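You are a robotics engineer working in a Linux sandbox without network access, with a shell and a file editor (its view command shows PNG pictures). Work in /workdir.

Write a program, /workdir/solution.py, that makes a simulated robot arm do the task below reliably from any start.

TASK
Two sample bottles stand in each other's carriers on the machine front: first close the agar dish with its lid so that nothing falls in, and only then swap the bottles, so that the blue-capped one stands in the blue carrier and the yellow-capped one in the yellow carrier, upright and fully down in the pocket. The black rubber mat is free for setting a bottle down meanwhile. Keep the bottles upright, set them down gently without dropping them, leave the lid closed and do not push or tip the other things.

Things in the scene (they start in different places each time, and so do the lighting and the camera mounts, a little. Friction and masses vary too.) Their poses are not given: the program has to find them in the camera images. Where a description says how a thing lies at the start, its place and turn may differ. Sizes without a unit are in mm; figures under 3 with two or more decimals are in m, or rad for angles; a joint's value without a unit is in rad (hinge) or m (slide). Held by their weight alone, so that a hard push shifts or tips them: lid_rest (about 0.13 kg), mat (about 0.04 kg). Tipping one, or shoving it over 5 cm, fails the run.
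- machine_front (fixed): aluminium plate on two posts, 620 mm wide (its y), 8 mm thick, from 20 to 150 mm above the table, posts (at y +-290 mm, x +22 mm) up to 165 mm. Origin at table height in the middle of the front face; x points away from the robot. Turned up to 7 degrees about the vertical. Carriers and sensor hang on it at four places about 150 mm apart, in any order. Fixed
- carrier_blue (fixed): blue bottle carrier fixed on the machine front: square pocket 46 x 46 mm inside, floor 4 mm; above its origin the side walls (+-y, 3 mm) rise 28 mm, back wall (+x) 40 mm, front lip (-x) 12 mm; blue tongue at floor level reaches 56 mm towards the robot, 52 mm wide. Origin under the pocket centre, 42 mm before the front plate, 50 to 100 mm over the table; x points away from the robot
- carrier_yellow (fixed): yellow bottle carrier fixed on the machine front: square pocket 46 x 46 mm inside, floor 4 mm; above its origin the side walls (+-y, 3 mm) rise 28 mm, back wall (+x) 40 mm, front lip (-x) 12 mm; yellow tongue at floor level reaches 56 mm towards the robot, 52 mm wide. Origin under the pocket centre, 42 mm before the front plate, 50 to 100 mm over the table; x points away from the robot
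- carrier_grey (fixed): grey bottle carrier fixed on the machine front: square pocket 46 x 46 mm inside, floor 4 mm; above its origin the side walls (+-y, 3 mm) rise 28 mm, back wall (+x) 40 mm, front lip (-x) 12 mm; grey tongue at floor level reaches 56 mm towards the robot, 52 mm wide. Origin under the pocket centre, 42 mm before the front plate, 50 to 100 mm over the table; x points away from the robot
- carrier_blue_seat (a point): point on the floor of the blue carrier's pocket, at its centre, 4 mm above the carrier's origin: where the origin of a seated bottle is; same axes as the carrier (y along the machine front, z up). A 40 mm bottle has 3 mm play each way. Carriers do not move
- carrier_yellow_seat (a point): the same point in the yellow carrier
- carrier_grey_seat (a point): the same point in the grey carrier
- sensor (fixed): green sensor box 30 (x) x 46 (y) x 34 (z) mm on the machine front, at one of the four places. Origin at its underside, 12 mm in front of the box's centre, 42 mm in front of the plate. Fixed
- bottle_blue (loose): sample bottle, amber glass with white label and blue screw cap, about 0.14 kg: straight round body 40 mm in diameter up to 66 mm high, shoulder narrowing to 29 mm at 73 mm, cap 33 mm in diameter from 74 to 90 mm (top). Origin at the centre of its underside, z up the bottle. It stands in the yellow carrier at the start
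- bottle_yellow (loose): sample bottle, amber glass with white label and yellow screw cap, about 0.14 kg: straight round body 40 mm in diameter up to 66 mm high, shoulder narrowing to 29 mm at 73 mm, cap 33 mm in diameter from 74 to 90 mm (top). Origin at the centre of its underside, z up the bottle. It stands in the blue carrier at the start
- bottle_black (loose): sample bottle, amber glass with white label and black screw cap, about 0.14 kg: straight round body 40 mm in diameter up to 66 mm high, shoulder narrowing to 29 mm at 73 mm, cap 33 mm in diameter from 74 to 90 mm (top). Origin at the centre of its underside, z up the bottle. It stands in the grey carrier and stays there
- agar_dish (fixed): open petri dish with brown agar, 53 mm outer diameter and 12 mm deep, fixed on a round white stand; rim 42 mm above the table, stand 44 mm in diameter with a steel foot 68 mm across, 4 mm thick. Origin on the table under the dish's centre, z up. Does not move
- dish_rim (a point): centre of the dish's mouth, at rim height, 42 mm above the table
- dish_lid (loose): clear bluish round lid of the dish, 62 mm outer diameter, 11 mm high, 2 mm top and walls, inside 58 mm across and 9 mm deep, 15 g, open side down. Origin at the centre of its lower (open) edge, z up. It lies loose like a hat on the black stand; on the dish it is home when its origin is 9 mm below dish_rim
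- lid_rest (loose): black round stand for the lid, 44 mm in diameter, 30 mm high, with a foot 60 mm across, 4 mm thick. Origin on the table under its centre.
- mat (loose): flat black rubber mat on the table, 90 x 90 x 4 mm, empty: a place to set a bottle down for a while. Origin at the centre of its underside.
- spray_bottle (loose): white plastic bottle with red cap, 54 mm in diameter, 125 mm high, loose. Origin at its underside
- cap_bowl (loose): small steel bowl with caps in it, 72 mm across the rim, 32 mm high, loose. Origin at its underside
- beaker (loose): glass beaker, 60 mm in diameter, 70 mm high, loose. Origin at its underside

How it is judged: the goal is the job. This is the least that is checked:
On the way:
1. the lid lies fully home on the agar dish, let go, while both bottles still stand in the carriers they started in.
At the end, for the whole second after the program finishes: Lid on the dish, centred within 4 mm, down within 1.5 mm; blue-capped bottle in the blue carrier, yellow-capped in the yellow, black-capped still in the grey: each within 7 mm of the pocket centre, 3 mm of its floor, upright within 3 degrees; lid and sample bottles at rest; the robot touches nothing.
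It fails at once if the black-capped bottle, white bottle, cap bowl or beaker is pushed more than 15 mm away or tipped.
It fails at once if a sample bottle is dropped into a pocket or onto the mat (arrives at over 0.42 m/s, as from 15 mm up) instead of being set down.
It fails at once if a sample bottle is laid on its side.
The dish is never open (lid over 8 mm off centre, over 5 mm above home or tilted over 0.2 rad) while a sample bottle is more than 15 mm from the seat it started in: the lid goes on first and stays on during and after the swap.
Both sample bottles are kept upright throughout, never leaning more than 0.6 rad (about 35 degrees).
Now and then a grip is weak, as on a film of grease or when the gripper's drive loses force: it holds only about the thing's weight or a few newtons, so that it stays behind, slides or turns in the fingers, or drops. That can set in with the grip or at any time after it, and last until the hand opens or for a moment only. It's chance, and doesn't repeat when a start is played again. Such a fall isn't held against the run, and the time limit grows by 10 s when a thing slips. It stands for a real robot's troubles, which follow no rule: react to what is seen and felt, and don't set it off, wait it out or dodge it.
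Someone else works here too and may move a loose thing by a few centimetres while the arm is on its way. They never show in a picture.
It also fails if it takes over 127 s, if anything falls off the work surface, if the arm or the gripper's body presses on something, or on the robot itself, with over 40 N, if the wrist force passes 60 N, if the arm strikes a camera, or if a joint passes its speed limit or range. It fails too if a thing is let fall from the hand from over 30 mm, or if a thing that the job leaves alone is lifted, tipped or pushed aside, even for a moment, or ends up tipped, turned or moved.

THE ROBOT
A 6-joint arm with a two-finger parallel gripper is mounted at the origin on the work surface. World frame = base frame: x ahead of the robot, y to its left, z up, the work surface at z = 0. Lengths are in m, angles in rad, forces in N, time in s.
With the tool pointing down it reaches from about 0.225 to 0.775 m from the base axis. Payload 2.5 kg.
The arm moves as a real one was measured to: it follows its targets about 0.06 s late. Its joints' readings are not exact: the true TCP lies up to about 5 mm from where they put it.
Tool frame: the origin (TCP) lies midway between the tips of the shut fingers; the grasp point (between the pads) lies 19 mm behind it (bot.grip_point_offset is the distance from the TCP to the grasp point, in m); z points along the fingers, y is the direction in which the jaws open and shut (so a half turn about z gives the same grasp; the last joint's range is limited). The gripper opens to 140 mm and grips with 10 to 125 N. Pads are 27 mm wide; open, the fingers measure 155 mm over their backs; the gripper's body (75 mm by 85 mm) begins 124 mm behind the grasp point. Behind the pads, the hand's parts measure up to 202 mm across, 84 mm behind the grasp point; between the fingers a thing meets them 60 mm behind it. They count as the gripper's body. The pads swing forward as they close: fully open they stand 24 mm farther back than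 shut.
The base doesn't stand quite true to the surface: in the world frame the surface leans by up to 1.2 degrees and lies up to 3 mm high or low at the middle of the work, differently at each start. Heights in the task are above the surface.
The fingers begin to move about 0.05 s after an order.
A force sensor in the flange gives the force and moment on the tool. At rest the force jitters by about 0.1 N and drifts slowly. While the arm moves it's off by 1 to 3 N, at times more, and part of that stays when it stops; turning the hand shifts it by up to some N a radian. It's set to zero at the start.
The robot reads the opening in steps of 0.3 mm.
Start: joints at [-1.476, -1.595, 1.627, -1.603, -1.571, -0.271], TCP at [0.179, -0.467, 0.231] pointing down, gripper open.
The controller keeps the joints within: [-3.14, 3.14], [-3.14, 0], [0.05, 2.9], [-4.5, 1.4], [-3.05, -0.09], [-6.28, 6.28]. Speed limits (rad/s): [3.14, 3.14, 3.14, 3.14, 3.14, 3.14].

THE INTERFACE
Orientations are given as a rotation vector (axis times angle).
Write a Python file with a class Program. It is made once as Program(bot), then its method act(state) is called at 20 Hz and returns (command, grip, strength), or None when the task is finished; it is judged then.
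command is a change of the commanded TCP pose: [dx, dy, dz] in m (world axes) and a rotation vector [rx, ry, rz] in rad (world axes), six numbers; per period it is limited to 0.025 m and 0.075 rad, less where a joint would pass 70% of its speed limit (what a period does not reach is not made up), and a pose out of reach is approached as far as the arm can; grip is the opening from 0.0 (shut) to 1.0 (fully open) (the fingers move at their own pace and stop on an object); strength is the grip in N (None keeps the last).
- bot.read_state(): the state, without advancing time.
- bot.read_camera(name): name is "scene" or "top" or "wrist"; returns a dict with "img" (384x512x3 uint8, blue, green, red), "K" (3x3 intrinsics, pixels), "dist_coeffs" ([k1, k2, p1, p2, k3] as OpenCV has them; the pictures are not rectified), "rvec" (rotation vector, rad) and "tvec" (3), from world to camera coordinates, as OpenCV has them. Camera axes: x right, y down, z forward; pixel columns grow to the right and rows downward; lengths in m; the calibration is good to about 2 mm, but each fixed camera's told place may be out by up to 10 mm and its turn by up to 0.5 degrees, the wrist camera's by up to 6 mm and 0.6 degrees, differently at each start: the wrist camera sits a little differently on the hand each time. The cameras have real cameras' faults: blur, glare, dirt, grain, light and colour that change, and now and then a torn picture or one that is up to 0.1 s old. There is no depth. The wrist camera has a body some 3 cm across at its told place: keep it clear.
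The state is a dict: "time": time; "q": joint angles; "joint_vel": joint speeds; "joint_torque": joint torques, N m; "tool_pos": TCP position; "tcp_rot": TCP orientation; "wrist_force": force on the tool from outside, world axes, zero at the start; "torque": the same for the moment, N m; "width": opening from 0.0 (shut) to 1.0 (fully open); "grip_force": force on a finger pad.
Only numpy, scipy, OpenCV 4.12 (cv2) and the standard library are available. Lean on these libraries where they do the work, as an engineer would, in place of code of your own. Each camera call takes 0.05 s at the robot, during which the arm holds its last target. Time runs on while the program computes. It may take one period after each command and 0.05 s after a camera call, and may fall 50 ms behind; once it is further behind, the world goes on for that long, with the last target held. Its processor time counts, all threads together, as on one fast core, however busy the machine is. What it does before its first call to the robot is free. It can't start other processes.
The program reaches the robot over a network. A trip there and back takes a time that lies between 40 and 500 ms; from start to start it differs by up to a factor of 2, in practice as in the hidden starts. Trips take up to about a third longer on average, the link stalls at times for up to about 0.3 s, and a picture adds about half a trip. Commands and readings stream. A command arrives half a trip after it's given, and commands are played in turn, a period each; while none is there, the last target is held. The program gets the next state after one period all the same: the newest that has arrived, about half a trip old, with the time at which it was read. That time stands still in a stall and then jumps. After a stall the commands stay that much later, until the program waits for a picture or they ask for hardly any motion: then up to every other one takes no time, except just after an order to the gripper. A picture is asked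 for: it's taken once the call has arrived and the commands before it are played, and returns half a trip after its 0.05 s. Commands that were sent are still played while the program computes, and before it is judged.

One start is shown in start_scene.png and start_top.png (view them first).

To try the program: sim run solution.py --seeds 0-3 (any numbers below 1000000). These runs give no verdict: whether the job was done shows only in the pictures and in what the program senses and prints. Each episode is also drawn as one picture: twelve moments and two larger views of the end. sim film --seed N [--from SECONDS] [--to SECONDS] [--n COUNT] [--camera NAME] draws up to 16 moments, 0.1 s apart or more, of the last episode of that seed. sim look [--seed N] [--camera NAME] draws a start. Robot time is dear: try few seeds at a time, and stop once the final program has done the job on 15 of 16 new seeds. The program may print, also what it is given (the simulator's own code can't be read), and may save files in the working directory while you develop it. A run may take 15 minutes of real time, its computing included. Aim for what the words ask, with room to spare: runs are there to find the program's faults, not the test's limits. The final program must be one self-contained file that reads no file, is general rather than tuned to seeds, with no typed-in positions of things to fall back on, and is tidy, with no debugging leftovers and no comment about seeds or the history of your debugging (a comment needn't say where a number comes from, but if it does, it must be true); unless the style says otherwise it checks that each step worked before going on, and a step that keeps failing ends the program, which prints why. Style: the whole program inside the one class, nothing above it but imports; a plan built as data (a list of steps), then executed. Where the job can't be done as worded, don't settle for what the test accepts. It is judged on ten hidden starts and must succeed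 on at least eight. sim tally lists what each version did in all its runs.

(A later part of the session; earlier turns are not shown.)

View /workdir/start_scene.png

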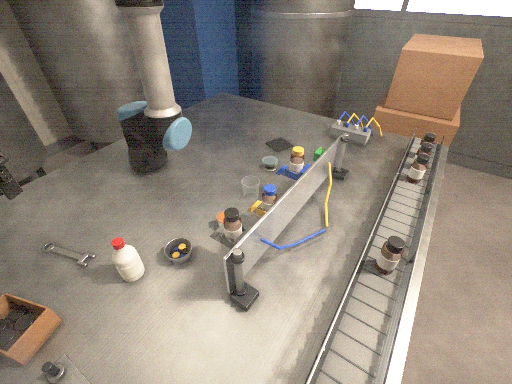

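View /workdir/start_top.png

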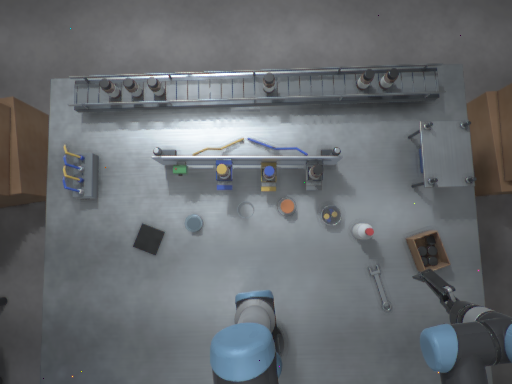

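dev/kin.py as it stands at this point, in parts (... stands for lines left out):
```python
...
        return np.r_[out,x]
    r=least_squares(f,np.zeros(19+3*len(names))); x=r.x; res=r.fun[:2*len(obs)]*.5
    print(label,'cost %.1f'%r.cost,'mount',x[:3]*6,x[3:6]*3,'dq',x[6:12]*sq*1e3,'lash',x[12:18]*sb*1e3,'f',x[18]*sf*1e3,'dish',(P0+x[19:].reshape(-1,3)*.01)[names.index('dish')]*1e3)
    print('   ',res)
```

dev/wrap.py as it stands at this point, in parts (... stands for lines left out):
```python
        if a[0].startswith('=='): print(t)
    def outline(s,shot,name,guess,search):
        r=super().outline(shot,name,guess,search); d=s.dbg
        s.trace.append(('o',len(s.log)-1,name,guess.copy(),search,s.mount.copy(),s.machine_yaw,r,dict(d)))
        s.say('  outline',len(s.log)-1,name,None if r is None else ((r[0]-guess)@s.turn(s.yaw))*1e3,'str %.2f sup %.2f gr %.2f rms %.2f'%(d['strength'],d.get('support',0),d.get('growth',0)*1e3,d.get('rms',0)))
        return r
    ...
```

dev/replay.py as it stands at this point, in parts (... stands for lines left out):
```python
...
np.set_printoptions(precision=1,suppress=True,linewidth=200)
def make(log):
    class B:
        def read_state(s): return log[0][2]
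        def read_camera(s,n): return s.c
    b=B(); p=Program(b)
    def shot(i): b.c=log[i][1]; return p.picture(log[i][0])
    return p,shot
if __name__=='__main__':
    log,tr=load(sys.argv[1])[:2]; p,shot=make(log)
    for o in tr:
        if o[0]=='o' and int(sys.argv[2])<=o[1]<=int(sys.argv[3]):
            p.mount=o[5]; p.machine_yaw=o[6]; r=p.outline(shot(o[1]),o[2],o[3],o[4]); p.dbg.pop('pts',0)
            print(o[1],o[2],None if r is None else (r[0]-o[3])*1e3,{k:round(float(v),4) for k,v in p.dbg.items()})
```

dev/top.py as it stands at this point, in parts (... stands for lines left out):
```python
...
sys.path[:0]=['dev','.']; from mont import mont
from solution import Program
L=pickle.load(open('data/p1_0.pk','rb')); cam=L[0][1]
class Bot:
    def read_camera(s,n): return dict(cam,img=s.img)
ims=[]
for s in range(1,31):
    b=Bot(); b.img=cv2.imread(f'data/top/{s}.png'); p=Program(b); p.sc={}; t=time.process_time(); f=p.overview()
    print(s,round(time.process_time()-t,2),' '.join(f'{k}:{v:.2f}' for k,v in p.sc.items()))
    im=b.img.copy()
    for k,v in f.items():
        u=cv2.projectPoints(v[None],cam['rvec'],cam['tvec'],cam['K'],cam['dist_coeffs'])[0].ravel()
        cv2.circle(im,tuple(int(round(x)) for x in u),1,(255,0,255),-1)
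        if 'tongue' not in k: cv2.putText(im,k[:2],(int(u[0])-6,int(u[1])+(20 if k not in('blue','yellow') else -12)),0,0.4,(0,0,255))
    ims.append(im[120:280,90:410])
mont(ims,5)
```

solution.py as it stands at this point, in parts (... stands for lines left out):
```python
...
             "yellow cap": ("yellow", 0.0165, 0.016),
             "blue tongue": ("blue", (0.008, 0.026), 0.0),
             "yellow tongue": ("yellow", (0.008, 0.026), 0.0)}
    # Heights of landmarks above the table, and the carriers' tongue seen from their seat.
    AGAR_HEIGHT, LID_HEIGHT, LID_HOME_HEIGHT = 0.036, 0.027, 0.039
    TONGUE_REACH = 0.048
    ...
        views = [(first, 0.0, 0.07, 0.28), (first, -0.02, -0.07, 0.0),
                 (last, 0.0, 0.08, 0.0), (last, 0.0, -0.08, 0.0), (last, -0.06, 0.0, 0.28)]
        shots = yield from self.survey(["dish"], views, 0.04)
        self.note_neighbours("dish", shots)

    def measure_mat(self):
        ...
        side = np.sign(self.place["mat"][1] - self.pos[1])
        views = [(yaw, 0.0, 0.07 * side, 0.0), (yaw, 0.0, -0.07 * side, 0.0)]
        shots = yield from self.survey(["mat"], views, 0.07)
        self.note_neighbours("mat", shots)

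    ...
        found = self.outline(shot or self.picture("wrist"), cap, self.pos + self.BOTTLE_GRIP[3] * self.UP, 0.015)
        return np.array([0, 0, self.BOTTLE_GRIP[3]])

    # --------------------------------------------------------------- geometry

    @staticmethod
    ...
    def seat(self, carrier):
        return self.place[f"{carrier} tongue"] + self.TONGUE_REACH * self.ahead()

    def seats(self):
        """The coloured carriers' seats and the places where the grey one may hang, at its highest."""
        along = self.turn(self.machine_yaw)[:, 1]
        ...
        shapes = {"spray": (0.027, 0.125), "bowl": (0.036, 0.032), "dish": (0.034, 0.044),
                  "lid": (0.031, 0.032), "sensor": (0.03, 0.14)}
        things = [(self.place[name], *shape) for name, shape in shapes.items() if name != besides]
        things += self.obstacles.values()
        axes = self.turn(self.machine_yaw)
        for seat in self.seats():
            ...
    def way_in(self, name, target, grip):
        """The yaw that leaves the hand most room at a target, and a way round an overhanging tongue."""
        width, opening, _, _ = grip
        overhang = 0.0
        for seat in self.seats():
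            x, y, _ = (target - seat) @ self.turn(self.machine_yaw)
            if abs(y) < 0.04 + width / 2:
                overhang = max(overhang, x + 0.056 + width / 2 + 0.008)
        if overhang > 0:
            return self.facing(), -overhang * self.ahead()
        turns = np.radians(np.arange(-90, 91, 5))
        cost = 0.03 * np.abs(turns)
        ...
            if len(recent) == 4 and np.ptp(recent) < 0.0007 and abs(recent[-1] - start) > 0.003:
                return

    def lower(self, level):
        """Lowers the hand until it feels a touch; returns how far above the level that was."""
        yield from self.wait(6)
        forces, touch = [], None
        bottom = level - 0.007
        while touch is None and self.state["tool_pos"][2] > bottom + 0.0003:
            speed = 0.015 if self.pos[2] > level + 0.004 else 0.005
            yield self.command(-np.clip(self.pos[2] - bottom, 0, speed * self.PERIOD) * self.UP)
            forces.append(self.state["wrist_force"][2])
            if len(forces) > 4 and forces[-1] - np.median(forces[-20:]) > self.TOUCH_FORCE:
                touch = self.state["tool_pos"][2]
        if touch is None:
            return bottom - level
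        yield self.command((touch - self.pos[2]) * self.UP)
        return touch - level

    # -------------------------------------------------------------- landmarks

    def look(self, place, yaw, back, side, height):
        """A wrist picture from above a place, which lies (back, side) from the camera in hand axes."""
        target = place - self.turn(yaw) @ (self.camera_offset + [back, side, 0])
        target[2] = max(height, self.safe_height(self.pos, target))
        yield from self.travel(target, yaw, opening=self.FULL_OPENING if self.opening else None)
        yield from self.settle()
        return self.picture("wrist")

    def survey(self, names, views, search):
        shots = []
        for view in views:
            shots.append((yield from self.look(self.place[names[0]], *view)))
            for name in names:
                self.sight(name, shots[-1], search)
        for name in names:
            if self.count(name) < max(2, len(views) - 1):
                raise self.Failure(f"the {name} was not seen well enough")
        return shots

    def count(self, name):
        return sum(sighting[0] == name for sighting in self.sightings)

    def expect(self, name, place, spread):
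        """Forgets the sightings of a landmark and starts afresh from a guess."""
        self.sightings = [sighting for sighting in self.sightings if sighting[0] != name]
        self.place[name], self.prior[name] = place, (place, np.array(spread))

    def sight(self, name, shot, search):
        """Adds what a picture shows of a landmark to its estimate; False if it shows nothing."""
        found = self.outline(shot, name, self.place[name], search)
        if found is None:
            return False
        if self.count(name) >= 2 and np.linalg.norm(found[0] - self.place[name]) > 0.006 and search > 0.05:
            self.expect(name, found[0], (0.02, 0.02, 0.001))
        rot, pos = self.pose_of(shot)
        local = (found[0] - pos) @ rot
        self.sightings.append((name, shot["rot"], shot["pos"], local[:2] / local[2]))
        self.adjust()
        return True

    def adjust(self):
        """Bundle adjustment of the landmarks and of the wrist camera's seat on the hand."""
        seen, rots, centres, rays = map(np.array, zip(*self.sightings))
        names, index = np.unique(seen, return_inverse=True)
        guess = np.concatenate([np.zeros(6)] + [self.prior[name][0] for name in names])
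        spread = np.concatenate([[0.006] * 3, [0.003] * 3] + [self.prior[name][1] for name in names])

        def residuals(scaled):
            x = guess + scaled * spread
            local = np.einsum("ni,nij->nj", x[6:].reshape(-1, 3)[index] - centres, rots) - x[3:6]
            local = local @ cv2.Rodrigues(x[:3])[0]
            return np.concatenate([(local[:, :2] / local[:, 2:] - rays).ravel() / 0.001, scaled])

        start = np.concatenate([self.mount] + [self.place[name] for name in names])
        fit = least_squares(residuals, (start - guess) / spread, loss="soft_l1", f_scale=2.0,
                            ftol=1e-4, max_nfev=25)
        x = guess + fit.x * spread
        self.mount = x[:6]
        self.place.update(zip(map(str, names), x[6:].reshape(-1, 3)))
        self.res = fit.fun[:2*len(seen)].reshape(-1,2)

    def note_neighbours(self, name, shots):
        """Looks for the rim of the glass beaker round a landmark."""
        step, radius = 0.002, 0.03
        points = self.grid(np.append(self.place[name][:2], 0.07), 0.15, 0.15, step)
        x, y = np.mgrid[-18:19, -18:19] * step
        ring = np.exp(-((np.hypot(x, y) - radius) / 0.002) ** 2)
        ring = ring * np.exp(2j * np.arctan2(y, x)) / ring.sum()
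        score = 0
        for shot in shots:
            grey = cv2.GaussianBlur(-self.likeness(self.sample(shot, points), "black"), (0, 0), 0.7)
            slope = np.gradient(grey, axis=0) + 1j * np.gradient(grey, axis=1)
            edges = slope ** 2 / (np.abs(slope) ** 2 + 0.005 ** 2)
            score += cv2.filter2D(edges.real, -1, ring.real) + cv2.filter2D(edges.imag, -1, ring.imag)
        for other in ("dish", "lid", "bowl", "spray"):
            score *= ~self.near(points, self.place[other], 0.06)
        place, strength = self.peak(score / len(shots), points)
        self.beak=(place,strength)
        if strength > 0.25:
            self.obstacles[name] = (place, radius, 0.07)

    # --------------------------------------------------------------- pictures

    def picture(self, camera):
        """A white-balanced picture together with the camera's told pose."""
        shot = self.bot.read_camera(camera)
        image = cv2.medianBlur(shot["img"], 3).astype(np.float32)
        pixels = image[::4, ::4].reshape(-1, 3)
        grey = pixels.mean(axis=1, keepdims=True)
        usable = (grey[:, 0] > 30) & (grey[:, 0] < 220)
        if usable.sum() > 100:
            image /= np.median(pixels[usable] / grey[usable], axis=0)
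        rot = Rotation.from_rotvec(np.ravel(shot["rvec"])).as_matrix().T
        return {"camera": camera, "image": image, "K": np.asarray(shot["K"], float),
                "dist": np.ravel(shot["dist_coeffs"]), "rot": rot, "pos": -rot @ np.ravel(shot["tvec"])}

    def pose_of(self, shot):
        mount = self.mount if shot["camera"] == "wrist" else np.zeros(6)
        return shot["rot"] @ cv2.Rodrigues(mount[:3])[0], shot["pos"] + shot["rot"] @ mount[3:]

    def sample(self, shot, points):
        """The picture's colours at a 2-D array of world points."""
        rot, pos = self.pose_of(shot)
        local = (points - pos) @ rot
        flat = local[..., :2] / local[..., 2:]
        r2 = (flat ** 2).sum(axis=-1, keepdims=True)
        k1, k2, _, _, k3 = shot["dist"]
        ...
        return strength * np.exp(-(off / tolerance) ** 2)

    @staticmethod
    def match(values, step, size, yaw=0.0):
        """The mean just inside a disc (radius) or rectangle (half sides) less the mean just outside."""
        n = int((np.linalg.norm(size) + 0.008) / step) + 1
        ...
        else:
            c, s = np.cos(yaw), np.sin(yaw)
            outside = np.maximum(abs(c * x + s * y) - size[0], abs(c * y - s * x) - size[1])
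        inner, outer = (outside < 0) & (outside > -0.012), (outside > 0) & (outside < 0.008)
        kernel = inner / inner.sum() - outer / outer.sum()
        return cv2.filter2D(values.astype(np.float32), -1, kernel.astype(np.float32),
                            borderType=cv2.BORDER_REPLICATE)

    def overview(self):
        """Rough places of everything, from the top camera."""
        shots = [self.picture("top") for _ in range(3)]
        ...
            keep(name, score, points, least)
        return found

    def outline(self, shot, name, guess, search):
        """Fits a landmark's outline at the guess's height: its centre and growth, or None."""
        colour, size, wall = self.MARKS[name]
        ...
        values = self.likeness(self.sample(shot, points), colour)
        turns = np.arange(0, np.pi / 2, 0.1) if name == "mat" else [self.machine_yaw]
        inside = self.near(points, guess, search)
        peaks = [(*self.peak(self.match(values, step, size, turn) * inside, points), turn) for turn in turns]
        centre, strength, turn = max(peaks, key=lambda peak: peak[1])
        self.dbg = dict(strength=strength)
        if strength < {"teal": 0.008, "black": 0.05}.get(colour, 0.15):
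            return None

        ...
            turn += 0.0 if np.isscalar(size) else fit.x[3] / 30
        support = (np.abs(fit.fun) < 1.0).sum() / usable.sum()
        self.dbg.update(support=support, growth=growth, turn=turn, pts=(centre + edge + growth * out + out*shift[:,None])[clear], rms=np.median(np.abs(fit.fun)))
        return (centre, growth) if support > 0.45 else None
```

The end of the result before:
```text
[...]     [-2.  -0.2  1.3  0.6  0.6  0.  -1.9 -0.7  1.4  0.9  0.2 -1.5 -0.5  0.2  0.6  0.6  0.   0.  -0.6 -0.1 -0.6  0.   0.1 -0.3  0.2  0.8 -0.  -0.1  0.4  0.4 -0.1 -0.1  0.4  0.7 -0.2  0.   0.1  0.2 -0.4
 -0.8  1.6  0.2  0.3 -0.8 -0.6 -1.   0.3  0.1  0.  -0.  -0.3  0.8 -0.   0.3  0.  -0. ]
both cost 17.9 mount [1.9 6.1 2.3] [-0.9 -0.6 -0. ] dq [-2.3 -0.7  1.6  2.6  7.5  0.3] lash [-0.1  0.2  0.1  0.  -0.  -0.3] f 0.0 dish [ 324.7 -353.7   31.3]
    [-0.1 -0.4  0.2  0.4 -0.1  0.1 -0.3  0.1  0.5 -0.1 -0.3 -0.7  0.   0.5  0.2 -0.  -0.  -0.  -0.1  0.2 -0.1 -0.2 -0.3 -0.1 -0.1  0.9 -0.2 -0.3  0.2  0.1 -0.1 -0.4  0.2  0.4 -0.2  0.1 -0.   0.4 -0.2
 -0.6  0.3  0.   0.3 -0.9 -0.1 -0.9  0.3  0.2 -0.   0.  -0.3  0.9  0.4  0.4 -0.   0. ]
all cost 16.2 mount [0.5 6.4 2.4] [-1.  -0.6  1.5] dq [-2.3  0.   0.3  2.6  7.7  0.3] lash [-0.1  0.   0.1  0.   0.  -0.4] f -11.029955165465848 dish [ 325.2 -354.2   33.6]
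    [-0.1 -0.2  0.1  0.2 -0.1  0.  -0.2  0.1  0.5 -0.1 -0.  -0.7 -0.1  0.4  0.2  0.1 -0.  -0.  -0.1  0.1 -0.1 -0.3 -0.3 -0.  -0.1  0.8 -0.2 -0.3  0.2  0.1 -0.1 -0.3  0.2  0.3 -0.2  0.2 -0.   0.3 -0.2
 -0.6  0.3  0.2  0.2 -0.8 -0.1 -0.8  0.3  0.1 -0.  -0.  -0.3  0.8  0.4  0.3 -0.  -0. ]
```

```bash
cd /workdir; cat >> dev/kin.py <<'E'
    if label=='offs':
        for n in names:
            k=names.index(n); o=[o for o in obs if o[0]==n][-1]; P=P0[k]+x[19+3*k:22+3*k]*.01
            v=sum(np.cross(z,P-oo)*e for (z,oo),e in zip(o[4],x[6:12]*sq)); print('      ',n,(P-v)*1e3)
  for sv in (0,.003):
    def f(x):
        out=[]
        for n,Rw,p,ray,F,dr,_,i,tq in obs:
            t=np.array(log[i][2]['tool_pos']); A=R.from_euler('z',np.arctan2(t[1],t[0])).as_matrix(); k=names.index(n)
            E=cv2.Rodrigues(A@np.r_[x[6:8],0]*.006)[0]
            l=((P0[k]+x[19+3*k:22+3*k]*.01-t-E@(p-t)-A@np.r_[x[8:10],0]*sv)@(E@Rw)-x[3:6]*.003)@cv2.Rodrigues(x[:3]*.006)[0]
            out+=list((l[:2]/l[2]-ray)/.0005)
        return np.r_[out,x]
    r=least_squares(f,np.zeros(19+3*len(names))); x=r.x
    print('tilt',sv,'cost %.1f'%r.cost,'mount',x[:3]*6,x[3:6]*3,x[6:8]*6,x[8:10]*sv*1e3)
    for k,n in enumerate(names):
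        P=P0[k]+x[19+3*k:22+3*k]*.01; print('      ',n,(P-R.from_euler('z',np.arctan2(P[1],P[0])).apply(np.r_[x[8:10],0]*sv))*1e3)
E
sed -i "s/print('   ',res)/pass/" dev/kin.py; python3 dev/kin.py -2 -1 | grep -v -e ^lash -e ^both -e ^all
```

```text
[ 178.2 -466.9  475. ] [ 178.9 -466.9  231.2]
plain cost 35.6 mount [-5.8  0.1 -0.1] [-1.5 -7.4 -1.5] dq [-0. -0. -0. -0.  0.  0.] lash [ 0. -0.  0. -0.  0. -0.] f 0.0 dish [426.6   0.7  34.6]
offs cost 7.5 mount [ 2.5 -3.7 -4.4] [ 0.2 -4.1 -0.5] dq [-0.6  0.2  0.   4.   8.4 -1.6] lash [ 0. -0. -0.  0.  0.  0.] f 0.0 dish [425.8   5.1  36.1]
       dish [426.2   2.   36.5]
       lid [451.4 330.   33.9]
tilt 0 cost 9.1 mount [ 3.4 -7.  -3.3] [ 1.4 -3.8 -0.3] [12.5  0.8] [-0. -0.]
       dish [426.4   2.9  35.4]
       lid [451.3 330.7  33. ]
tilt 0.003 cost 7.8 mount [ 3.2 -5.3 -5.3] [ 0.8 -4.  -0.5] [11.3  0.7] [0.6 1.9]
       dish [426.3   2.6  35.4]
       lid [451.3 330.5  33.1]
[ 178.1 -466.9  474.9] [ 178.9 -466.9  231.2]
plain cost 59.0 mount [0.8 7.1 8.8] [-1.8 -1.2 -0.6] dq [ 0. -0. -0. -0.  0. -0.] lash [-0. -0.  0. -0.  0. -0.] f -0.0 dish [ 323.2 -356.8   31.1]
offs cost 18.8 mount [1.5 6.3 2.6] [-1.  -0.7 -0.3] dq [-2.3 -1.2  2.5  2.4  7.1  0.4] lash [-0. -0.  0. -0. -0.  0.] f 0.0 dish [ 324.4 -353.5   31.3]
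       blue cap [ 611.6 -224.   164.2]
       blue cap24 [ 391.9 -203.2   94.8]
       blue cap32 [609.6  75.1 170.7]
       blue tongue [561.4  76.1  81.1]
       dish [ 322.7 -357.1   32.1]
       lid [453.4 262.5  31.9]
       lid12 [ 321.8 -358.    35.1]
       mat [ 393.5 -204.    -0.8]
       yellow cap [607.   77.  170.9]
       yellow cap28 [ 611.7 -225.8  169.4]
       yellow tongue [ 564.9 -226.    76.4]
tilt 0 cost 23.8 mount [1.6 3.9 6.4] [-0.3 -0.9 -0.1] [ 8.6 -0.6] [ 0. -0.]
       blue cap [ 611.5 -223.8  163.8]
       blue cap24 [ 392.1 -203.    93.6]
       blue cap32 [609.4  75.3 170.4]
       blue tongue [561.2  77.1  79.9]
       dish [ 324.3 -355.8   31.6]
       lid [453.3 262.7  30.8]
       lid12 [ 322.3 -357.2   34.1]
       mat [ 394.4 -202.    -1.4]
       yellow cap [607.   77.1 170.1]
       yellow cap28 [ 611.6 -225.6  169. ]
       yellow tongue [ 565.2 -225.1   75.7]
tilt 0.003 cost 19.5 mount [1.9 6.3 2.7] [-1.  -0.8 -0.2] [ 7.3 -0. ] [-0.8  3. ]
       blue cap [ 611.5 -223.9  163.8]
       blue cap24 [ 392.  -203.1   94.2]
       blue cap32 [609.6  75.3 169.9]
       blue tongue [561.2  76.9  80.6]
       dish [ 323.9 -355.8   31.5]
       lid [453.3 262.7  31.3]
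       lid12 [ 322.  -357.3   34.1]
       mat [ 394.1 -202.2   -1.5]
       yellow cap [606.9  77.1 170.5]
       yellow cap28 [ 611.7 -225.6  169. ]
       yellow tongue [ 565.  -225.3   75.7]
```

```bash
cd /workdir; python3 - <<'E'
s=open('solution.py').read()
a=s.index('    # Heights of landmarks'); b=s.index('    # --------------------------------------------------------------- geometry')
s=s[:a]+'''    # Heights of the landmarks above the table, and of a cap above its bottle's foot.
    HEIGHT = {"dish": 0.036, "lid": 0.028, "mat": 0.004, "closed lid": 0.04, "fallen lid": 0.007, "cap": 0.09}
    TONGUE_REACH = 0.048
    # Grips: width of the thing, opening round it, force, and depth of the TCP below the landmark.
    LID_GRIP = (0.062, 0.078, 10.0, 0.015)
    BOTTLE_GRIP = (0.04, 0.062, 12.0, 0.055)
    # TCP heights that clear the loose things, the machine, and both with a bottle in hand.
    LOW, HIGH, CARRY = 0.15, 0.225, 0.28
    TOUCH_FORCE = 3.0

    def __init__(self, bot):
        self.bot = bot
        self.plan = [
            ("find everything", self.find_everything),
            ("measure the dish", self.measure_dish),
            ("close the dish", self.close_dish),
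            ("measure the mat", self.measure_mat),
            ("measure the blue carrier", partial(self.measure_carrier, "blue")),
            ("measure the yellow carrier", partial(self.measure_carrier, "yellow")),
            ("put the blue bottle on the mat", partial(self.transfer, "blue", "mat")),
            ("put the yellow bottle in its carrier", partial(self.transfer, "yellow", "yellow")),
            ("put the blue bottle in its carrier", partial(self.transfer, "blue", "blue")),
            ("withdraw", self.withdraw),
        ]
        self.state = bot.read_state()
        tool = Rotation.from_rotvec(self.state["tcp_rot"]).as_matrix()
        self.pos, self.yaw = np.array(self.state["tool_pos"], float), np.arctan2(tool[1, 0], tool[0, 0])
        self.park = self.pos
        self.opening, self.strength = self.FULL_OPENING, None
        self.camera_offset = None
        self.errors = np.zeros(8)  # the wrist camera's turn (3) and shift (3), the hand's tilt (2)
        self.place, self.prior, self.sightings = {}, {}, []
        self.table_heights, self.cap_offsets, self.glass = {}, {}, {}
        self.machine_yaw = 0.0
        self.stands_in = {"blue": "yellow", "yellow": "blue"}  # None: not in a carrier
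        self.held = None  # the held thing's landmark in hand axes
        self.held_size = self.held_lean = 0.0
        self.lost = False
        self.script = self.execute()

    def act(self, state):
        self.state = state
        return next(self.script, None)

    def execute(self):
        for name, step in self.plan:
            for attempt in range(1, self.ATTEMPTS + 1):
                try:
                    yield from step()
                    break
                except self.Failure as why:
                    print(f"{name}, attempt {attempt}: {why}")
            else:
                print(f"Giving up: cannot {name}.")
                return
        print("Done: the dish is closed and the bottles are swapped.")

    # -------------------------------------------------------------- measuring

    def find_everything(self):
        self.camera_offset = (self.picture("wrist")["pos"] - self.pos) @ self.turn(self.yaw)
        shot = self.top_picture()
        self.find_machine(shot)
        for name in self.LOOSE:
            self.find_loose(shot, name)
        yield from self.wait(1)

    def measure_dish(self):
        """Views of the dish with the hand turned and shifted also calibrate the camera and the hand."""
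        first, last = self.facing() + 2.1, self.facing()
        views = [(first, 0.0, 0.07, 0.28), (first, -0.02, -0.07, 0.0),
                 (last, -0.02, 0.08, 0.0), (last, -0.02, -0.08, 0.0)]
        self.note_glass("dish", (yield from self.survey(["dish"], views, 0.04)))
        yaw, entry = self.way_in("dish", self.lid_home() - self.LID_GRIP[3] * self.UP, self.LID_GRIP)
        self.opening = self.LID_GRIP[1]
        yield from self.travel(self.place["dish"] + entry + 0.018 * self.UP, yaw)
        if not (yield from self.glance("dish", 0.01)):
            raise self.Failure("the dish is not under the hand")
        self.note_table("dish")

    def measure_mat(self):
        if self.lost:
            yield from self.find_again("mat")
        self.lost = True
        yield from self.measure_loose("mat")
        self.lost = False
        self.note_table("mat")

    def measure_loose(self, name):
        side = np.copysign(0.07, self.place[name][1] - self.pos[1])
        views = [(self.facing(), -0.03, side, 0.0), (self.facing(), -0.03, -side, 0.0)]
        self.note_glass(name, (yield from self.survey([name], views, 0.07)))

    def measure_carrier(self, carrier):
        cap = next(f"{bottle} cap" for bottle, spot in self.stands_in.items() if spot == carrier)
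        tongue = f"{carrier} tongue"
        side = np.copysign(0.05, self.place[tongue][1] - self.pos[1])
        views = [(self.facing(), -0.02, side, 0.0), (self.facing(), -0.02, -side, 0.0)]
        yield from self.survey([tongue, cap], views, 0.025)
        self.cap_offsets[carrier] = self.place[cap] - self.place[tongue]
        if len(self.cap_offsets) == 2:
            self.machine_yaw = self.yaw_of_machine(self.place["blue tongue"], self.place["yellow tongue"])

    def find_again(self, name):
        """Takes the arm out of the top camera's view and looks for a thing that has gone missing."""
        yield from self.travel(self.park, self.facing() + 1.0, opening=self.FULL_OPENING)
        yield from self.settle()
        self.find_loose(self.top_picture(), name)

    # -------------------------------------------------------------------- lid

    def close_dish(self):
        if self.lost:
            yield from self.find_again("lid")
            self.lost = False
            if self.near(self.place["lid"], self.place["dish"], 0.015) and (yield from self.dish_is_closed()):
                return
        if self.held is None:
            self.lost = True
            yield from self.measure_loose("lid")
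            self.lost = False
            yield from self.take_lid()
        yield from self.put_lid()
        if not (yield from self.dish_is_closed()):
            self.lost = True
            raise self.Failure("the lid does not sit on the dish")

    def take_lid(self):
        fallen = "lid" in self.table_heights and self.place["lid"][2] - self.table(self.place["lid"]) < 0.017
        yield from self.grasp("lid", self.LID_GRIP, fallen)
        if "lid" not in self.table_heights:
            self.note_table("lid")
        yield from self.lift(0.05)
        yield from self.check_grip("lid", self.LID_GRIP[0] - 0.005)
        self.measure_held_lid()

    def measure_held_lid(self):
        found = self.outline(self.picture("wrist"), "lid", self.pos + self.hand() @ self.held, 0.012)
        if found:
            self.held = (found[0] - self.pos) @ self.hand()

    def put_lid(self):
        yaw, entry = self.way_in("dish", self.lid_home() - self.held[2] * self.UP, self.LID_GRIP)
        for nudge in ([0, 0, 0], [0, 0.002, 0], [0, -0.002, 0], [0.002, 0, 0], [-0.002, 0, 0]):
            target = self.lid_home() - self.hand(self.lid_home(), yaw) @ (self.held + nudge)
            if not self.near(self.pos, target, 0.008):
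                yield from self.travel(target + entry + 0.03 * self.UP, yaw, self.LOW + 0.015)
            yield from self.move(np.append(self.pos[:2], target[2] + 0.014), speed=0.1)
            yield from self.move(target + 0.014 * self.UP, speed=0.1)
            yield from self.settle()
            yield from self.check_grip("lid", self.LID_GRIP[0] - 0.005)
            if (yield from self.lower(target[2])) < 0.005:
                break
            print("The lid met the rim; trying again beside it.")
        yield from self.let_go(self.LID_GRIP)
        yield from self.move(self.pos + entry, speed=0.1)

    def dish_is_closed(self):
        home = self.lid_home()
        for back in (0.0, -0.03):
            shot = yield from self.look(home, self.yaw, back, 0.0, 0.0)
            found = self.outline(shot, "lid", home, 0.006)
            if found and self.near(found[0], home, 0.0038):
                return True
        return False

    # ---------------------------------------------------------------- bottles

    def transfer(self, bottle, goal):
        cap = f"{bottle} cap"
        if self.lost:
            yield from self.find_bottle(bottle)
            if self.stands_in[bottle] == goal:
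                return
        if self.held is None:
            yield from self.take_bottle(bottle)
        if goal == "mat":
            shot = yield from self.look(self.place["mat"], self.facing(), 0.0, 0.0, self.CARRY)
            yield from self.check_grip(cap, 0.028)
            if not self.sight("mat", shot, 0.07):
                raise self.Failure("the mat is not where it was")
        yield from self.put_bottle(bottle, goal)

    def find_bottle(self, bottle):
        cap = f"{bottle} cap"
        yield from self.find_again(cap)
        self.stands_in[bottle] = None
        for carrier in self.stands_in:
            if self.near(self.place[cap], self.seat(carrier), 0.035):
                self.expect(cap, self.seat(carrier) + self.HEIGHT["cap"] * self.UP, (0.01, 0.01, 0.02))
        yield from self.measure_loose(cap)
        for carrier in self.stands_in:
            if np.linalg.norm(self.foot(cap) - self.seat(carrier)) < 0.006:
                self.stands_in[bottle] = carrier
        self.lost = False

    def take_bottle(self, bottle):
        cap, carrier = f"{bottle} cap", self.stands_in[bottle]
        yield from self.grasp(cap, self.BOTTLE_GRIP)
        foot = self.foot(cap)
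        if carrier:
            tongue = f"{carrier} tongue"
            self.prior[tongue] = (np.append(self.place[tongue][:2], foot[2]), np.array([0.02, 0.02, 0.0005]))
        # The pads square the bottle up sideways; its lean along them stays as it stood.
        self.held_lean = self.table_normal() @ self.hand()[:, 0]
        found = self.outline(self.picture("wrist"), cap, self.pos + self.hand() @ self.held, 0.006)
        if found:
            self.held, self.held_size = (found[0] - self.pos) @ self.hand(), found[1]
        yield from self.lift(0.05)
        yield from self.check_grip(cap, 0.028)
        if self.measure_held_bottle(cap, self.picture("wrist")) > 0.003:
            yield from self.set_bottle_down(bottle, carrier, foot, self.yaw, 0.008)
            raise self.Failure("the bottle slid in the fingers and was put back")

    def measure_held_bottle(self, cap, shot):
        """Updates where the bottle hangs in the hand; returns how far it has slid down."""
        axes, camera = self.hand(), self.pose_of(shot)[1]
        origin = (camera - self.pos) @ axes
        for drop in (0.0, 0.015, 0.03, 0.045):
            found = self.outline(shot, cap, self.pos + axes @ self.held - drop * self.UP, 0.008)
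            if found:
                ray = (found[0] - camera) @ axes
                before, self.held = self.held, origin + ray * (self.held[0] - origin[0]) / ray[0]
                return before[2] - self.held[2]
        return 0.0

    def aim(self, foot, yaw):
        """The TCP position that brings the held bottle's foot to a place."""
        held_foot = self.held - self.HEIGHT["cap"] * np.array([self.held_lean, 0, 1])
        return foot - self.hand(foot, yaw) @ held_foot

    def put_bottle(self, bottle, goal):
        cap, carrier = f"{bottle} cap", None if goal == "mat" else goal
        mark, clear = (f"{goal} tongue", 0.043) if carrier else ("mat", 0.012)
        for _ in range(self.ATTEMPTS):
            before = self.place[mark]
            foot = self.seat(carrier) if carrier else before
            yaw, entry = self.way_in(mark, self.aim(foot, self.yaw), self.BOTTLE_GRIP)
            yield from self.travel(self.aim(foot, yaw) + entry + (clear + 0.025) * self.UP, yaw, self.CARRY)
            shot = yield from self.steady_picture()
            yield from self.check_grip(cap, 0.028)
            self.measure_held_bottle(cap, shot)
            self.sight(mark, shot, 0.008 if carrier else 0.06)
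            if self.near(self.place[mark], before, 0.008):
                break
        foot = self.seat(carrier) if carrier else self.place["mat"]
        yield from self.move(self.aim(foot, yaw) + entry + clear * self.UP, speed=0.1)
        yield from self.set_bottle_down(bottle, carrier, foot, yaw, clear, entry)

    def set_bottle_down(self, bottle, carrier, foot, yaw, clear, entry=np.zeros(3)):
        """Lowers the bottle until it stands, lets go and checks it. The height of an early touch
        tells which of the pocket's walls is in the way."""
        cap, axes = f"{bottle} cap", self.turn(self.machine_yaw)
        nudge, sideways = np.zeros(3), 0.0025
        for _ in range(self.ATTEMPTS):
            target = self.aim(foot + axes @ nudge, yaw)
            yield from self.move(target + clear * self.UP, speed=0.1)
            yield from self.settle()
            gap = yield from self.lower(target[2])
            shot = yield from self.steady_picture()
            yield from self.check_grip(cap, 0.028)
            self.measure_held_bottle(cap, shot)
            gap = self.pos[2] - self.aim(foot, yaw)[2]
            if gap < 0.005 or (not carrier and gap < 0.012):
                break
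            print(f"The bottle stopped {gap * 1000:.0f} mm short; trying again.")
            clear = gap + 0.005
            yield from self.move(self.pos + 0.005 * self.UP)
            if 0.016 < gap < 0.03:
                nudge[1], sideways = sideways, -sideways
            else:
                nudge[0] += 0.002 if gap < 0.016 else -0.002
        else:
            raise self.Failure("the bottle does not go down")
        top = self.pos + self.hand() @ self.held
        yield from self.let_go(self.BOTTLE_GRIP)
        self.stands_in[bottle] = carrier
        self.expect(cap, top, (0.005, 0.005, 0.0005))
        yield from self.move(self.pos + entry, speed=0.1)
        yield from self.move(np.append(self.pos[:2], top[2] + 0.02))
        seen = yield from self.glance(cap, 0.01)
        if not seen or (carrier and not self.near(self.foot(cap), self.seat(carrier), 0.006)):
            self.lost = True
            raise self.Failure("the bottle does not stand where it was set down")

    def withdraw(self):
        yield from self.move(np.append(self.pos[:2], self.CARRY))
        yield from self.settle()

    # --------------------------------------------------------------- gripping

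    def grasp(self, name, grip, flat=False):
        """Hovers over a thing until it is seen to be there, then goes down and closes on it.
        A flat thing on the table is gripped just above where the fingers feel the table."""
        width, self.opening, force, depth = grip
        for _ in range(self.ATTEMPTS):
            before = self.place[name]
            yaw, entry = self.way_in(name, before - depth * self.UP, grip)
            yield from self.travel(before + entry + 0.02 * self.UP, yaw)
            if not (yield from self.glance(name, 0.06 if self.may_move(name) else 0.008)):
                self.lost = True
                raise self.Failure(f"the {name} is not under the hand")
            if self.near(self.place[name], before, 0.008):
                break
        target = self.place[name] - self.hand()[:, 2] * (0.0 if flat else depth)
        yield from self.move(np.append((target + entry)[:2], self.pos[2]))
        yield from self.move(target + entry, speed=0.12)
        yield from self.move(target, speed=0.08)
        if flat:
            yield from self.settle()
            yield from self.lower(target[2] - 0.014)
            yield from self.move(self.pos + 0.005 * self.UP)
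        yield from self.set_fingers(0.0, force)
        if abs(self.width() - width) > 0.004:
            yield from self.let_go(grip)
            yield from self.move(self.pos + entry, speed=0.1)
            raise self.Failure(f"the fingers did not close on the {name}")
        self.held, self.exit = (self.place[name] - self.pos) @ self.hand(), entry

    def lift(self, height):
        if self.exit.any():
            yield from self.move(self.pos + 0.012 * self.UP, speed=0.08)
            yield from self.move(self.pos + self.exit, speed=0.08)
        yield from self.move(self.pos + height * self.UP, speed=0.12)
        yield from self.settle()

    def check_grip(self, name, least_width):
        if self.width() < least_width:
            yield from self.let_go(self.LID_GRIP)
            self.lost = not (yield from self.glance(name, 0.015))
            raise self.Failure(f"the {name} slipped out of the fingers")

    def let_go(self, grip):
        yield from self.set_fingers(grip[1])
        self.held = None

'''+s[b:]

s=s.replace('''    def seats(self):''','''    def foot(self, cap):
        return self.place[cap] - self.HEIGHT["cap"] * self.table_normal()

    def lid_home(self):
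        return self.place["dish"] + (self.HEIGHT["closed lid"] - self.HEIGHT["dish"]) * self.UP

    def tilt(self, pos, errors):
        """The rotation vector by which the hand hangs askew; it turns with the arm's base."""
        swing = np.arctan2(pos[..., 1], pos[..., 0])
        lean = (errors[6] + 1j * errors[7]) * np.exp(1j * swing)
        return np.stack([lean.real, lean.imag, 0 * swing], axis=-1)

    def hand(self, pos=None, yaw=None):
        """The hand's true axes: x towards its camera, y along the jaws, z up."""
        pos, yaw = (self.pos, self.yaw) if pos is None else (pos, yaw)
        return cv2.Rodrigues(self.tilt(pos, self.errors))[0] @ self.turn(yaw)

    def note_table(self, name):
        self.table_heights[name] = self.place[name] - self.HEIGHT[name] * self.UP

    def table_plane(self):
        """Height and slopes of the table, from the things on it and the bottles' lean in their pockets."""
        rows = [np.array([0, 1, 0, 0]) / 0.012, np.array([0, 0, 1, 0]) / 0.012]
        rows += [np.array([1, *place]) / 0.002 for place in self.table_heights.values()]
        for offset in self.cap_offsets.values():
            x, y, _ = offset - self.TONGUE_REACH * self.ahead()
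            rows += [np.array([0, -self.HEIGHT["cap"], 0, x]) / 0.0013,
                     np.array([0, 0, -self.HEIGHT["cap"], y]) / 0.0013]
        return np.linalg.lstsq(np.array(rows)[:, :3], np.array(rows)[:, 3], rcond=None)[0]

    def table(self, place):
        return self.table_plane() @ [1, *place[:2]]

    def table_normal(self):
        return np.append(-self.table_plane()[1:], 1)

    def seats(self):''')
s=s.replace("self.obstacles.values()","self.glass.values()")
s=s.replace('''        overhang = 0.0
        for seat in self.seats():
            x, y, _ = (target - seat) @ self.turn(self.machine_yaw)
            if abs(y) < 0.04 + width / 2:
''','''        overhang = 0.0
        for seat in self.seats():
            x, y, z = (target - seat) @ self.turn(self.machine_yaw)
            if np.hypot(x, y) < 0.02 and z > 0:
                return self.facing(), np.zeros(3)
            if abs(y) < 0.04 + width / 2:
''')
a=s.index('    def lower(self'); b=s.index('    # --------------------------------------------------------------- pictures')
s=s[:a]+'''    def lower(self, level):
        """Lowers the hand until it feels a touch; returns how far above the level it stopped."""
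        bottom, forces = level - 0.007, [self.state["wrist_force"][2]] * 3
        for _ in range(250):
            height, force = self.state["tool_pos"][2], self.state["wrist_force"][2]
            if force - np.median(forces[-20:]) > self.TOUCH_FORCE or height < bottom + 0.0004:
                break
            forces.append(force)
            speed = 0.018 if self.pos[2] > level + 0.004 else 0.006
            floor = max(bottom, height - 0.5 * speed)
            yield self.command(-np.clip(self.pos[2] - floor, 0, speed * self.PERIOD) * self.UP)
        yield self.command((height - self.pos[2]) * self.UP)
        return height - level

    # -------------------------------------------------------------- landmarks

    def steady_picture(self):
        yield from self.settle()
        shot = self.picture("wrist")
        if np.linalg.norm(shot["tcp"] - self.pos) > 0.003:
            yield from self.settle()
            shot = self.picture("wrist")
            self.pos = shot["tcp"]
        return shot

    def look(self, place, yaw, back, side, height):
        """A wrist picture from above a place, which lies (back, side) from the camera in hand axes."""
        target = place - self.turn(yaw) @ (self.camera_offset + [back, side, 0])
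        target[2] = max(height, self.safe_height(self.pos, target))
        yield from self.travel(target, yaw, opening=self.FULL_OPENING if self.held is None else None)
        return (yield from self.steady_picture())

    def glance(self, name, search):
        """Sights a landmark from where the hand is; a spoilt picture is taken again."""
        shot = yield from self.steady_picture()
        return self.sight(name, shot, search) or self.sight(name, self.picture("wrist"), search)

    def survey(self, names, views, search):
        """Sights landmarks from every view, and from some in between if that was not enough."""
        spare = [(yaw, back - 0.03, 0.6 * side, height + 0.2) for yaw, back, side, height in views[:2]]
        shots = []
        for view in views + spare:
            shots.append((yield from self.look(self.place[names[0]], *view)))
            for name in names:
                self.sight(name, shots[-1], search)
            if min(map(self.count, names)) >= len(views):
                return shots
        raise self.Failure(f"no good views of the {' and the '.join(names)}")

    def count(self, name):
        return sum(sighting[0] == name for sighting in self.sightings)

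    def may_move(self, name):
        return name in ("lid", "mat") or (name.endswith("cap") and not self.stands_in[name.split()[0]])

    def expect(self, name, place, spread):
        """Forgets the sightings of a landmark and starts afresh from a guess."""
        self.sightings = [sighting for sighting in self.sightings if sighting[0] != name]
        self.place[name], self.prior[name] = place, (place, np.array(spread))

    def sight(self, name, shot, search):
        """Adds what a picture shows of a landmark to its estimate; False if it shows nothing."""
        found = self.outline(shot, name, self.place[name], search)
        if not found:
            return False
        if self.may_move(name) and self.count(name):
            height_known = self.count(name) > 1 or self.prior[name][1][2] < 0.002
            if not self.near(found[0], self.place[name], 0.004 if height_known else 0.01):
                self.expect(name, found[0], (0.02, 0.02, 0.001 if height_known else 0.02))
        rot, pos = self.pose_of(shot)
        local = (found[0] - pos) @ rot
        # The arm's own errors count for more the farther the TCP is from the landmark.
        noise = np.hypot(0.0005, 0.0015 * np.linalg.norm(found[0] - shot["tcp"]) / local[2])
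        self.sightings.append((name, shot["rot"], shot["pos"], shot["tcp"], local[:2] / local[2], [noise]))
        self.adjust()
        return True

    def adjust(self):
        """Bundle adjustment of the landmarks, the wrist camera's seat and the hand's tilt."""
        seen, rots, centres, tcps, rays, noise = map(np.array, zip(*self.sightings))
        names, index = np.unique(seen, return_inverse=True)
        guess = np.concatenate([np.zeros(8)] + [self.prior[name][0] for name in names])
        spread = np.concatenate([[0.006] * 3, [0.003] * 3, [0.008] * 2] + [self.prior[name][1] for name in names])

        def residuals(scaled):
            x = guess + scaled * spread
            from_tcp = x[8:].reshape(-1, 3)[index] - tcps
            from_camera = Rotation.from_rotvec(-self.tilt(tcps, x)).apply(from_tcp) + tcps - centres
            local = (np.einsum("ni,nij->nj", from_camera, rots) - x[3:6]) @ cv2.Rodrigues(x[:3])[0]
            return np.concatenate([((local[:, :2] / local[:, 2:] - rays) / noise).ravel(), scaled])

        start = np.concatenate([self.errors] + [self.place[name] for name in names])
        fit = least_squares(residuals, (start - guess) / spread, loss="soft_l1", f_scale=2.0,
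                            ftol=1e-4, max_nfev=20)
        x = guess + fit.x * spread
        self.errors = x[:8]
        self.place.update(zip(map(str, names), x[8:].reshape(-1, 3)))
        self.res = fit.fun[:2*len(seen)].reshape(-1,2)

    def note_glass(self, name, shots):
        """Looks for the faint rim of the beaker round a landmark."""
        step, radius = 0.002, 0.03
        points = self.grid(np.append(self.place[name][:2], 0.07), 0.15, 0.15, step)
        x, y = np.mgrid[-18:19, -18:19] * step
        ring = np.exp(-((np.hypot(x, y) - radius) / 0.002) ** 2)
        ring = ring * np.exp(2j * np.arctan2(y, x)) / ring.sum()
        score = 0
        for shot in shots:
            grey = cv2.GaussianBlur(self.likeness(self.sample(shot, points), "black"), (0, 0), 0.7)
            slope = np.gradient(grey, axis=0) + 1j * np.gradient(grey, axis=1)
            edges = slope ** 2 / (np.abs(slope) ** 2 + 0.005 ** 2)
            score += cv2.filter2D(edges.real, -1, ring.real) + cv2.filter2D(edges.imag, -1, ring.imag)
        for other in (*self.LOOSE, name):
            score *= ~self.near(points, self.place[other], 0.065)
        place, strength = self.peak(score * self.near(points, self.place[name], 0.12) / len(shots), points)
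        self.beak=(place,strength)
        if strength > 0.22:
            self.glass[name] = (place, radius, 0.07)

'''+s[b:]
s=s.replace('''"rot": rot, "pos": -rot @ np.ravel(shot["tvec"])}''','''"rot": rot, "pos": -rot @ np.ravel(shot["tvec"]),
                "tcp": np.array(self.bot.read_state()["tool_pos"], float)}

    def top_picture(self):
        shots = [self.picture("top") for _ in range(3)]
        return dict(shots[0], image=np.median([shot["image"] for shot in shots], axis=0))''')
a=s.index('    def pose_of'); b=s.index('    def sample')
s=s[:a]+'''    def pose_of(self, shot):
        """The camera's axes and place, corrected for the errors found so far."""
        if shot["camera"] != "wrist":
            return shot["rot"], shot["pos"]
        askew = cv2.Rodrigues(self.tilt(shot["tcp"], self.errors))[0]
        return (askew @ shot["rot"] @ cv2.Rodrigues(self.errors[:3])[0],
                shot["tcp"] + askew @ (shot["pos"] - shot["tcp"] + shot["rot"] @ self.errors[3:6]))

'''+s[b:]
a=s.index('    def overview'); b=s.index('    def outline')
s=s[:a]+'''    def scan(self, shot, colour, height, size):
        """How well a coloured shape at a height fits each place in the arm's reach."""
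        step = 0.003
        points = self.grid(np.array([0.5, 0.0, height]), 0.27, 0.5, step)
        values = self.likeness(self.sample(shot, points), colour)
        turns = np.arange(0, np.pi / 2, 0.2) if size == self.MARKS["mat"][1] else [0.0]
        return np.max([self.match(values, step, size, turn) for turn in turns], axis=0), values, points

    def keep_best(self, name, score, points, least):
        place, strength = self.peak(score, points)
        if strength < least:
            raise self.Failure(f"the top camera does not show the {name}")
        self.expect(name, place, (0.02, 0.02, 0.03))

    def find_machine(self, shot):
        """Rough places of the caps, each behind the other colour's tongue, and of the sensor."""
        for bottle, carrier in self.stands_in.items():
            cap, tongue = f"{bottle} cap", f"{carrier} tongue"
            caps, _, high = self.scan(shot, bottle, 0.169, self.MARKS[cap][1])
            tongues, _, low = self.scan(shot, carrier, 0.079, self.MARKS[tongue][1])
            rows = round(self.TONGUE_REACH / (low[1, 0, 0] - low[0, 0, 0]))
            behind = cv2.dilate(np.roll(tongues, rows, axis=0), np.ones((7, 9)))
            self.keep_best(cap, caps * (behind + 0.1), high, 0.03)
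            in_front = self.near(low, self.place[cap] - [self.TONGUE_REACH, 0, 0], 0.02)
            self.keep_best(tongue, (tongues + 1) * in_front, low, 0.0)
        self.machine_yaw = self.yaw_of_machine(self.place["blue cap"], self.place["yellow cap"])
        score, _, points = self.scan(shot, "green", 0.11, (0.015, 0.023))
        self.keep_best("sensor", score, points, 0.0)

    def find_loose(self, shot, name):
        """The rough place of a loose thing."""
        if name.endswith("cap"):
            score, _, points = self.scan(shot, name.split()[0], self.HEIGHT["cap"], self.MARKS[name][1])
            return self.keep_best(name, score, points, 0.45)
        colour, height, size, least = self.LOOSE[name]
        score, _, points = self.scan(shot, colour, height, size)
        if colour == "black":
            spare_caps = cv2.blur(self.scan(shot, "yellow", height, 0.01)[1], (15, 15))
            score = score * spare_caps if name == "bowl" else score - 8 * spare_caps
        score *= (points - self.seat("blue")) @ self.ahead() < -0.045
        for other in self.LOOSE:
            if other != name and other in self.place and not self.lost:
                score *= ~self.near(points, self.place[other], 0.06)
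        return self.keep_best(name, score, points, least)

'''+s[b:]
s=s.replace('''    # Heights of the landmarks above''','''    # Things on the table as the top camera sees them: colour, height, size and least score.
    LOOSE = {"spray": ("red", 0.125, 0.013, 0.1),
             "dish": ("agar", 0.036, 0.025, 0.2),
             "lid": ("teal", 0.028, 0.031, 0.01),
             "mat": ("black", 0.004, (0.045, 0.045), 0.03),
             "bowl": ("black", 0.03, 0.034, 0.0)}
    # Heights of the landmarks above''')
s=s.replace('def match(values, step, size, yaw=0.0):','def match(values, step, size, yaw, band=0.012):').replace('(outside > -0.012)','(outside > -band)')
s=s.replace('''        peaks = [(*self.peak(self.match(values, step, size, turn) * inside''','''        band = 0.005 if colour == "teal" else 0.012
        peaks = [(*self.peak(self.match(values, step, size, turn, band) * inside''')
s=s.replace('{"teal": 0.008,','{"teal": 0.012,').replace("if support > 0.45 else None","if support > 0.45 and abs(growth) < 0.1 * np.max(size) + 0.0005 else None")
s=s.replace(''', "fallen lid": 0.007''','').replace("        self.lost = False\n        self.script","        self.exit = np.zeros(3)\n        self.lost = False\n        self.script")
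open('solution.py','w').write(s)

w=open('dev/wrap.py').read()
w=w.replace("s.mount.copy(),s.machine_yaw,r,dict(d)","s.errors.copy(),s.machine_yaw,r,dict(d),s.pose_of(shot)").replace("s.mount","s.errors").replace("note_neighbours","note_glass")
w=w.replace("    def act(","""    def measure_held_bottle(s,*a):
        r=super().measure_held_bottle(*a); s.say(('==' if abs(r)>.002 else '  ')+' slide %.1f'%(r*1e3),s.held*1e3,'lean %.1f'%(s.held_lean*90)); return r
    def withdraw(s):
        s.say('== table',s.table_plane()*1e3,[(o-s.TONGUE_REACH*s.ahead())*1e3 for o in s.cap_offsets.values()],'end',[(s.foot(c+' cap')-s.seat(c))*1e3 for c in ('blue','yellow')],'err',s.errors*1e3)
        yield from super().withdraw()
    def act(""")
open('dev/wrap.py','w').write(w)
w=open('dev/show.py').read()
w=w.replace("my,r,d=o;","my,r,d=o[:9];").replace("    pr=lambda","    if len(o)>9: Rw,p=o[9]\n    pr=lambda").replace("m[3:]","m[3:6]")
open('dev/show.py','w').write(w)
w=open('dev/replay.py').read()
w=w.replace("def read_state(s): return log[0][2]","st=log[0][2]\n        def read_state(s): return s.st").replace("b.c=log[i][1];","b.c=log[i][1]; b.st=log[i][2];").replace("p.mount=o[5]","p.errors=np.r_[o[5],0,0][:8]")
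open('dev/replay.py','w').write(w)
w=open('dev/top.py').read()
w=w.replace("class Bot:","class Bot:\n    def read_state(s): return L[0][2]").replace("f=p.overview()","sh=p.top_picture(); p.find_machine(sh); [p.find_loose(sh,n) for n in p.LOOSE]; f=p.place").replace("    print(s,","    0 and print(s,").replace("k not in('blue','yellow')","'cap' not in k")
open('dev/top.py','w').write(w)
E
python3 dev/replay.py -2 9 23;python3 dev/replay.py -1 9 14; python3 dev/top.py
```

View /workdir/m.png

```text
9 lid [ -3.  -10.7   0. ] {'strength': 0.0705, 'support': 0.875, 'growth': 0.001, 'turn': -0.1218, 'rms': 0.45}
10 lid [-0.2  0.1  0. ] {'strength': 0.0549, 'support': 0.8906, 'growth': 0.0001, 'turn': -0.1218, 'rms': 0.3133}
11 lid [0.1 0.1 0. ] {'strength': 0.0595, 'support': 0.8594, 'growth': 0.0005, 'turn': -0.1218, 'rms': 0.3794}
12 lid [0.6 0.6 0. ] {'strength': 0.0562, 'support': 0.875, 'growth': 0.0007, 'turn': -0.1218, 'rms': 0.2894}
13 dish [-0.5  1.3  0. ] {'strength': 0.2724, 'support': 0.8906, 'growth': -0.0002, 'turn': -0.1218, 'rms': 0.2174}
14 lid [ 1.2 -0.5  0. ] {'strength': 0.0383, 'support': 0.7344, 'growth': 0.001, 'turn': -0.1218, 'rms': 0.6473}
15 lid None {'strength': 0.0031}
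16 lid None {'strength': 0.0064}
17 lid None {'strength': 0.0048}
18 lid None {'strength': 0.0066}
19 lid None {'strength': 0.0037}
20 lid None {'strength': 0.0055}
21 lid None {'strength': 0.0034}
22 lid None {'strength': 0.0039}
23 lid None {'strength': 0.0046}
9 lid [ 5.4 -0.4  0. ] {'strength': 0.0698, 'support': 0.6094, 'growth': 0.0006, 'turn': 0.02, 'rms': 0.609}
10 lid [-1.   0.2  0. ] {'strength': 0.0653, 'support': 0.8438, 'growth': 0.0001, 'turn': 0.02, 'rms': 0.3628}
11 lid [-0.3  1.2  0. ] {'strength': 0.081, 'support': 0.8281, 'growth': 0.001, 'turn': 0.02, 'rms': 0.3054}
12 lid [-0.5 -0.6  0. ] {'strength': 0.0858, 'support': 0.9219, 'growth': 0.0014, 'turn': 0.02, 'rms': 0.2303}
13 dish None {'strength': 0.1292}
14 lid [-1.7 -1.2  0. ] {'strength': 0.0571, 'support': 0.7812, 'growth': 0.0009, 'turn': 0.02, 'rms': 0.3706}
```

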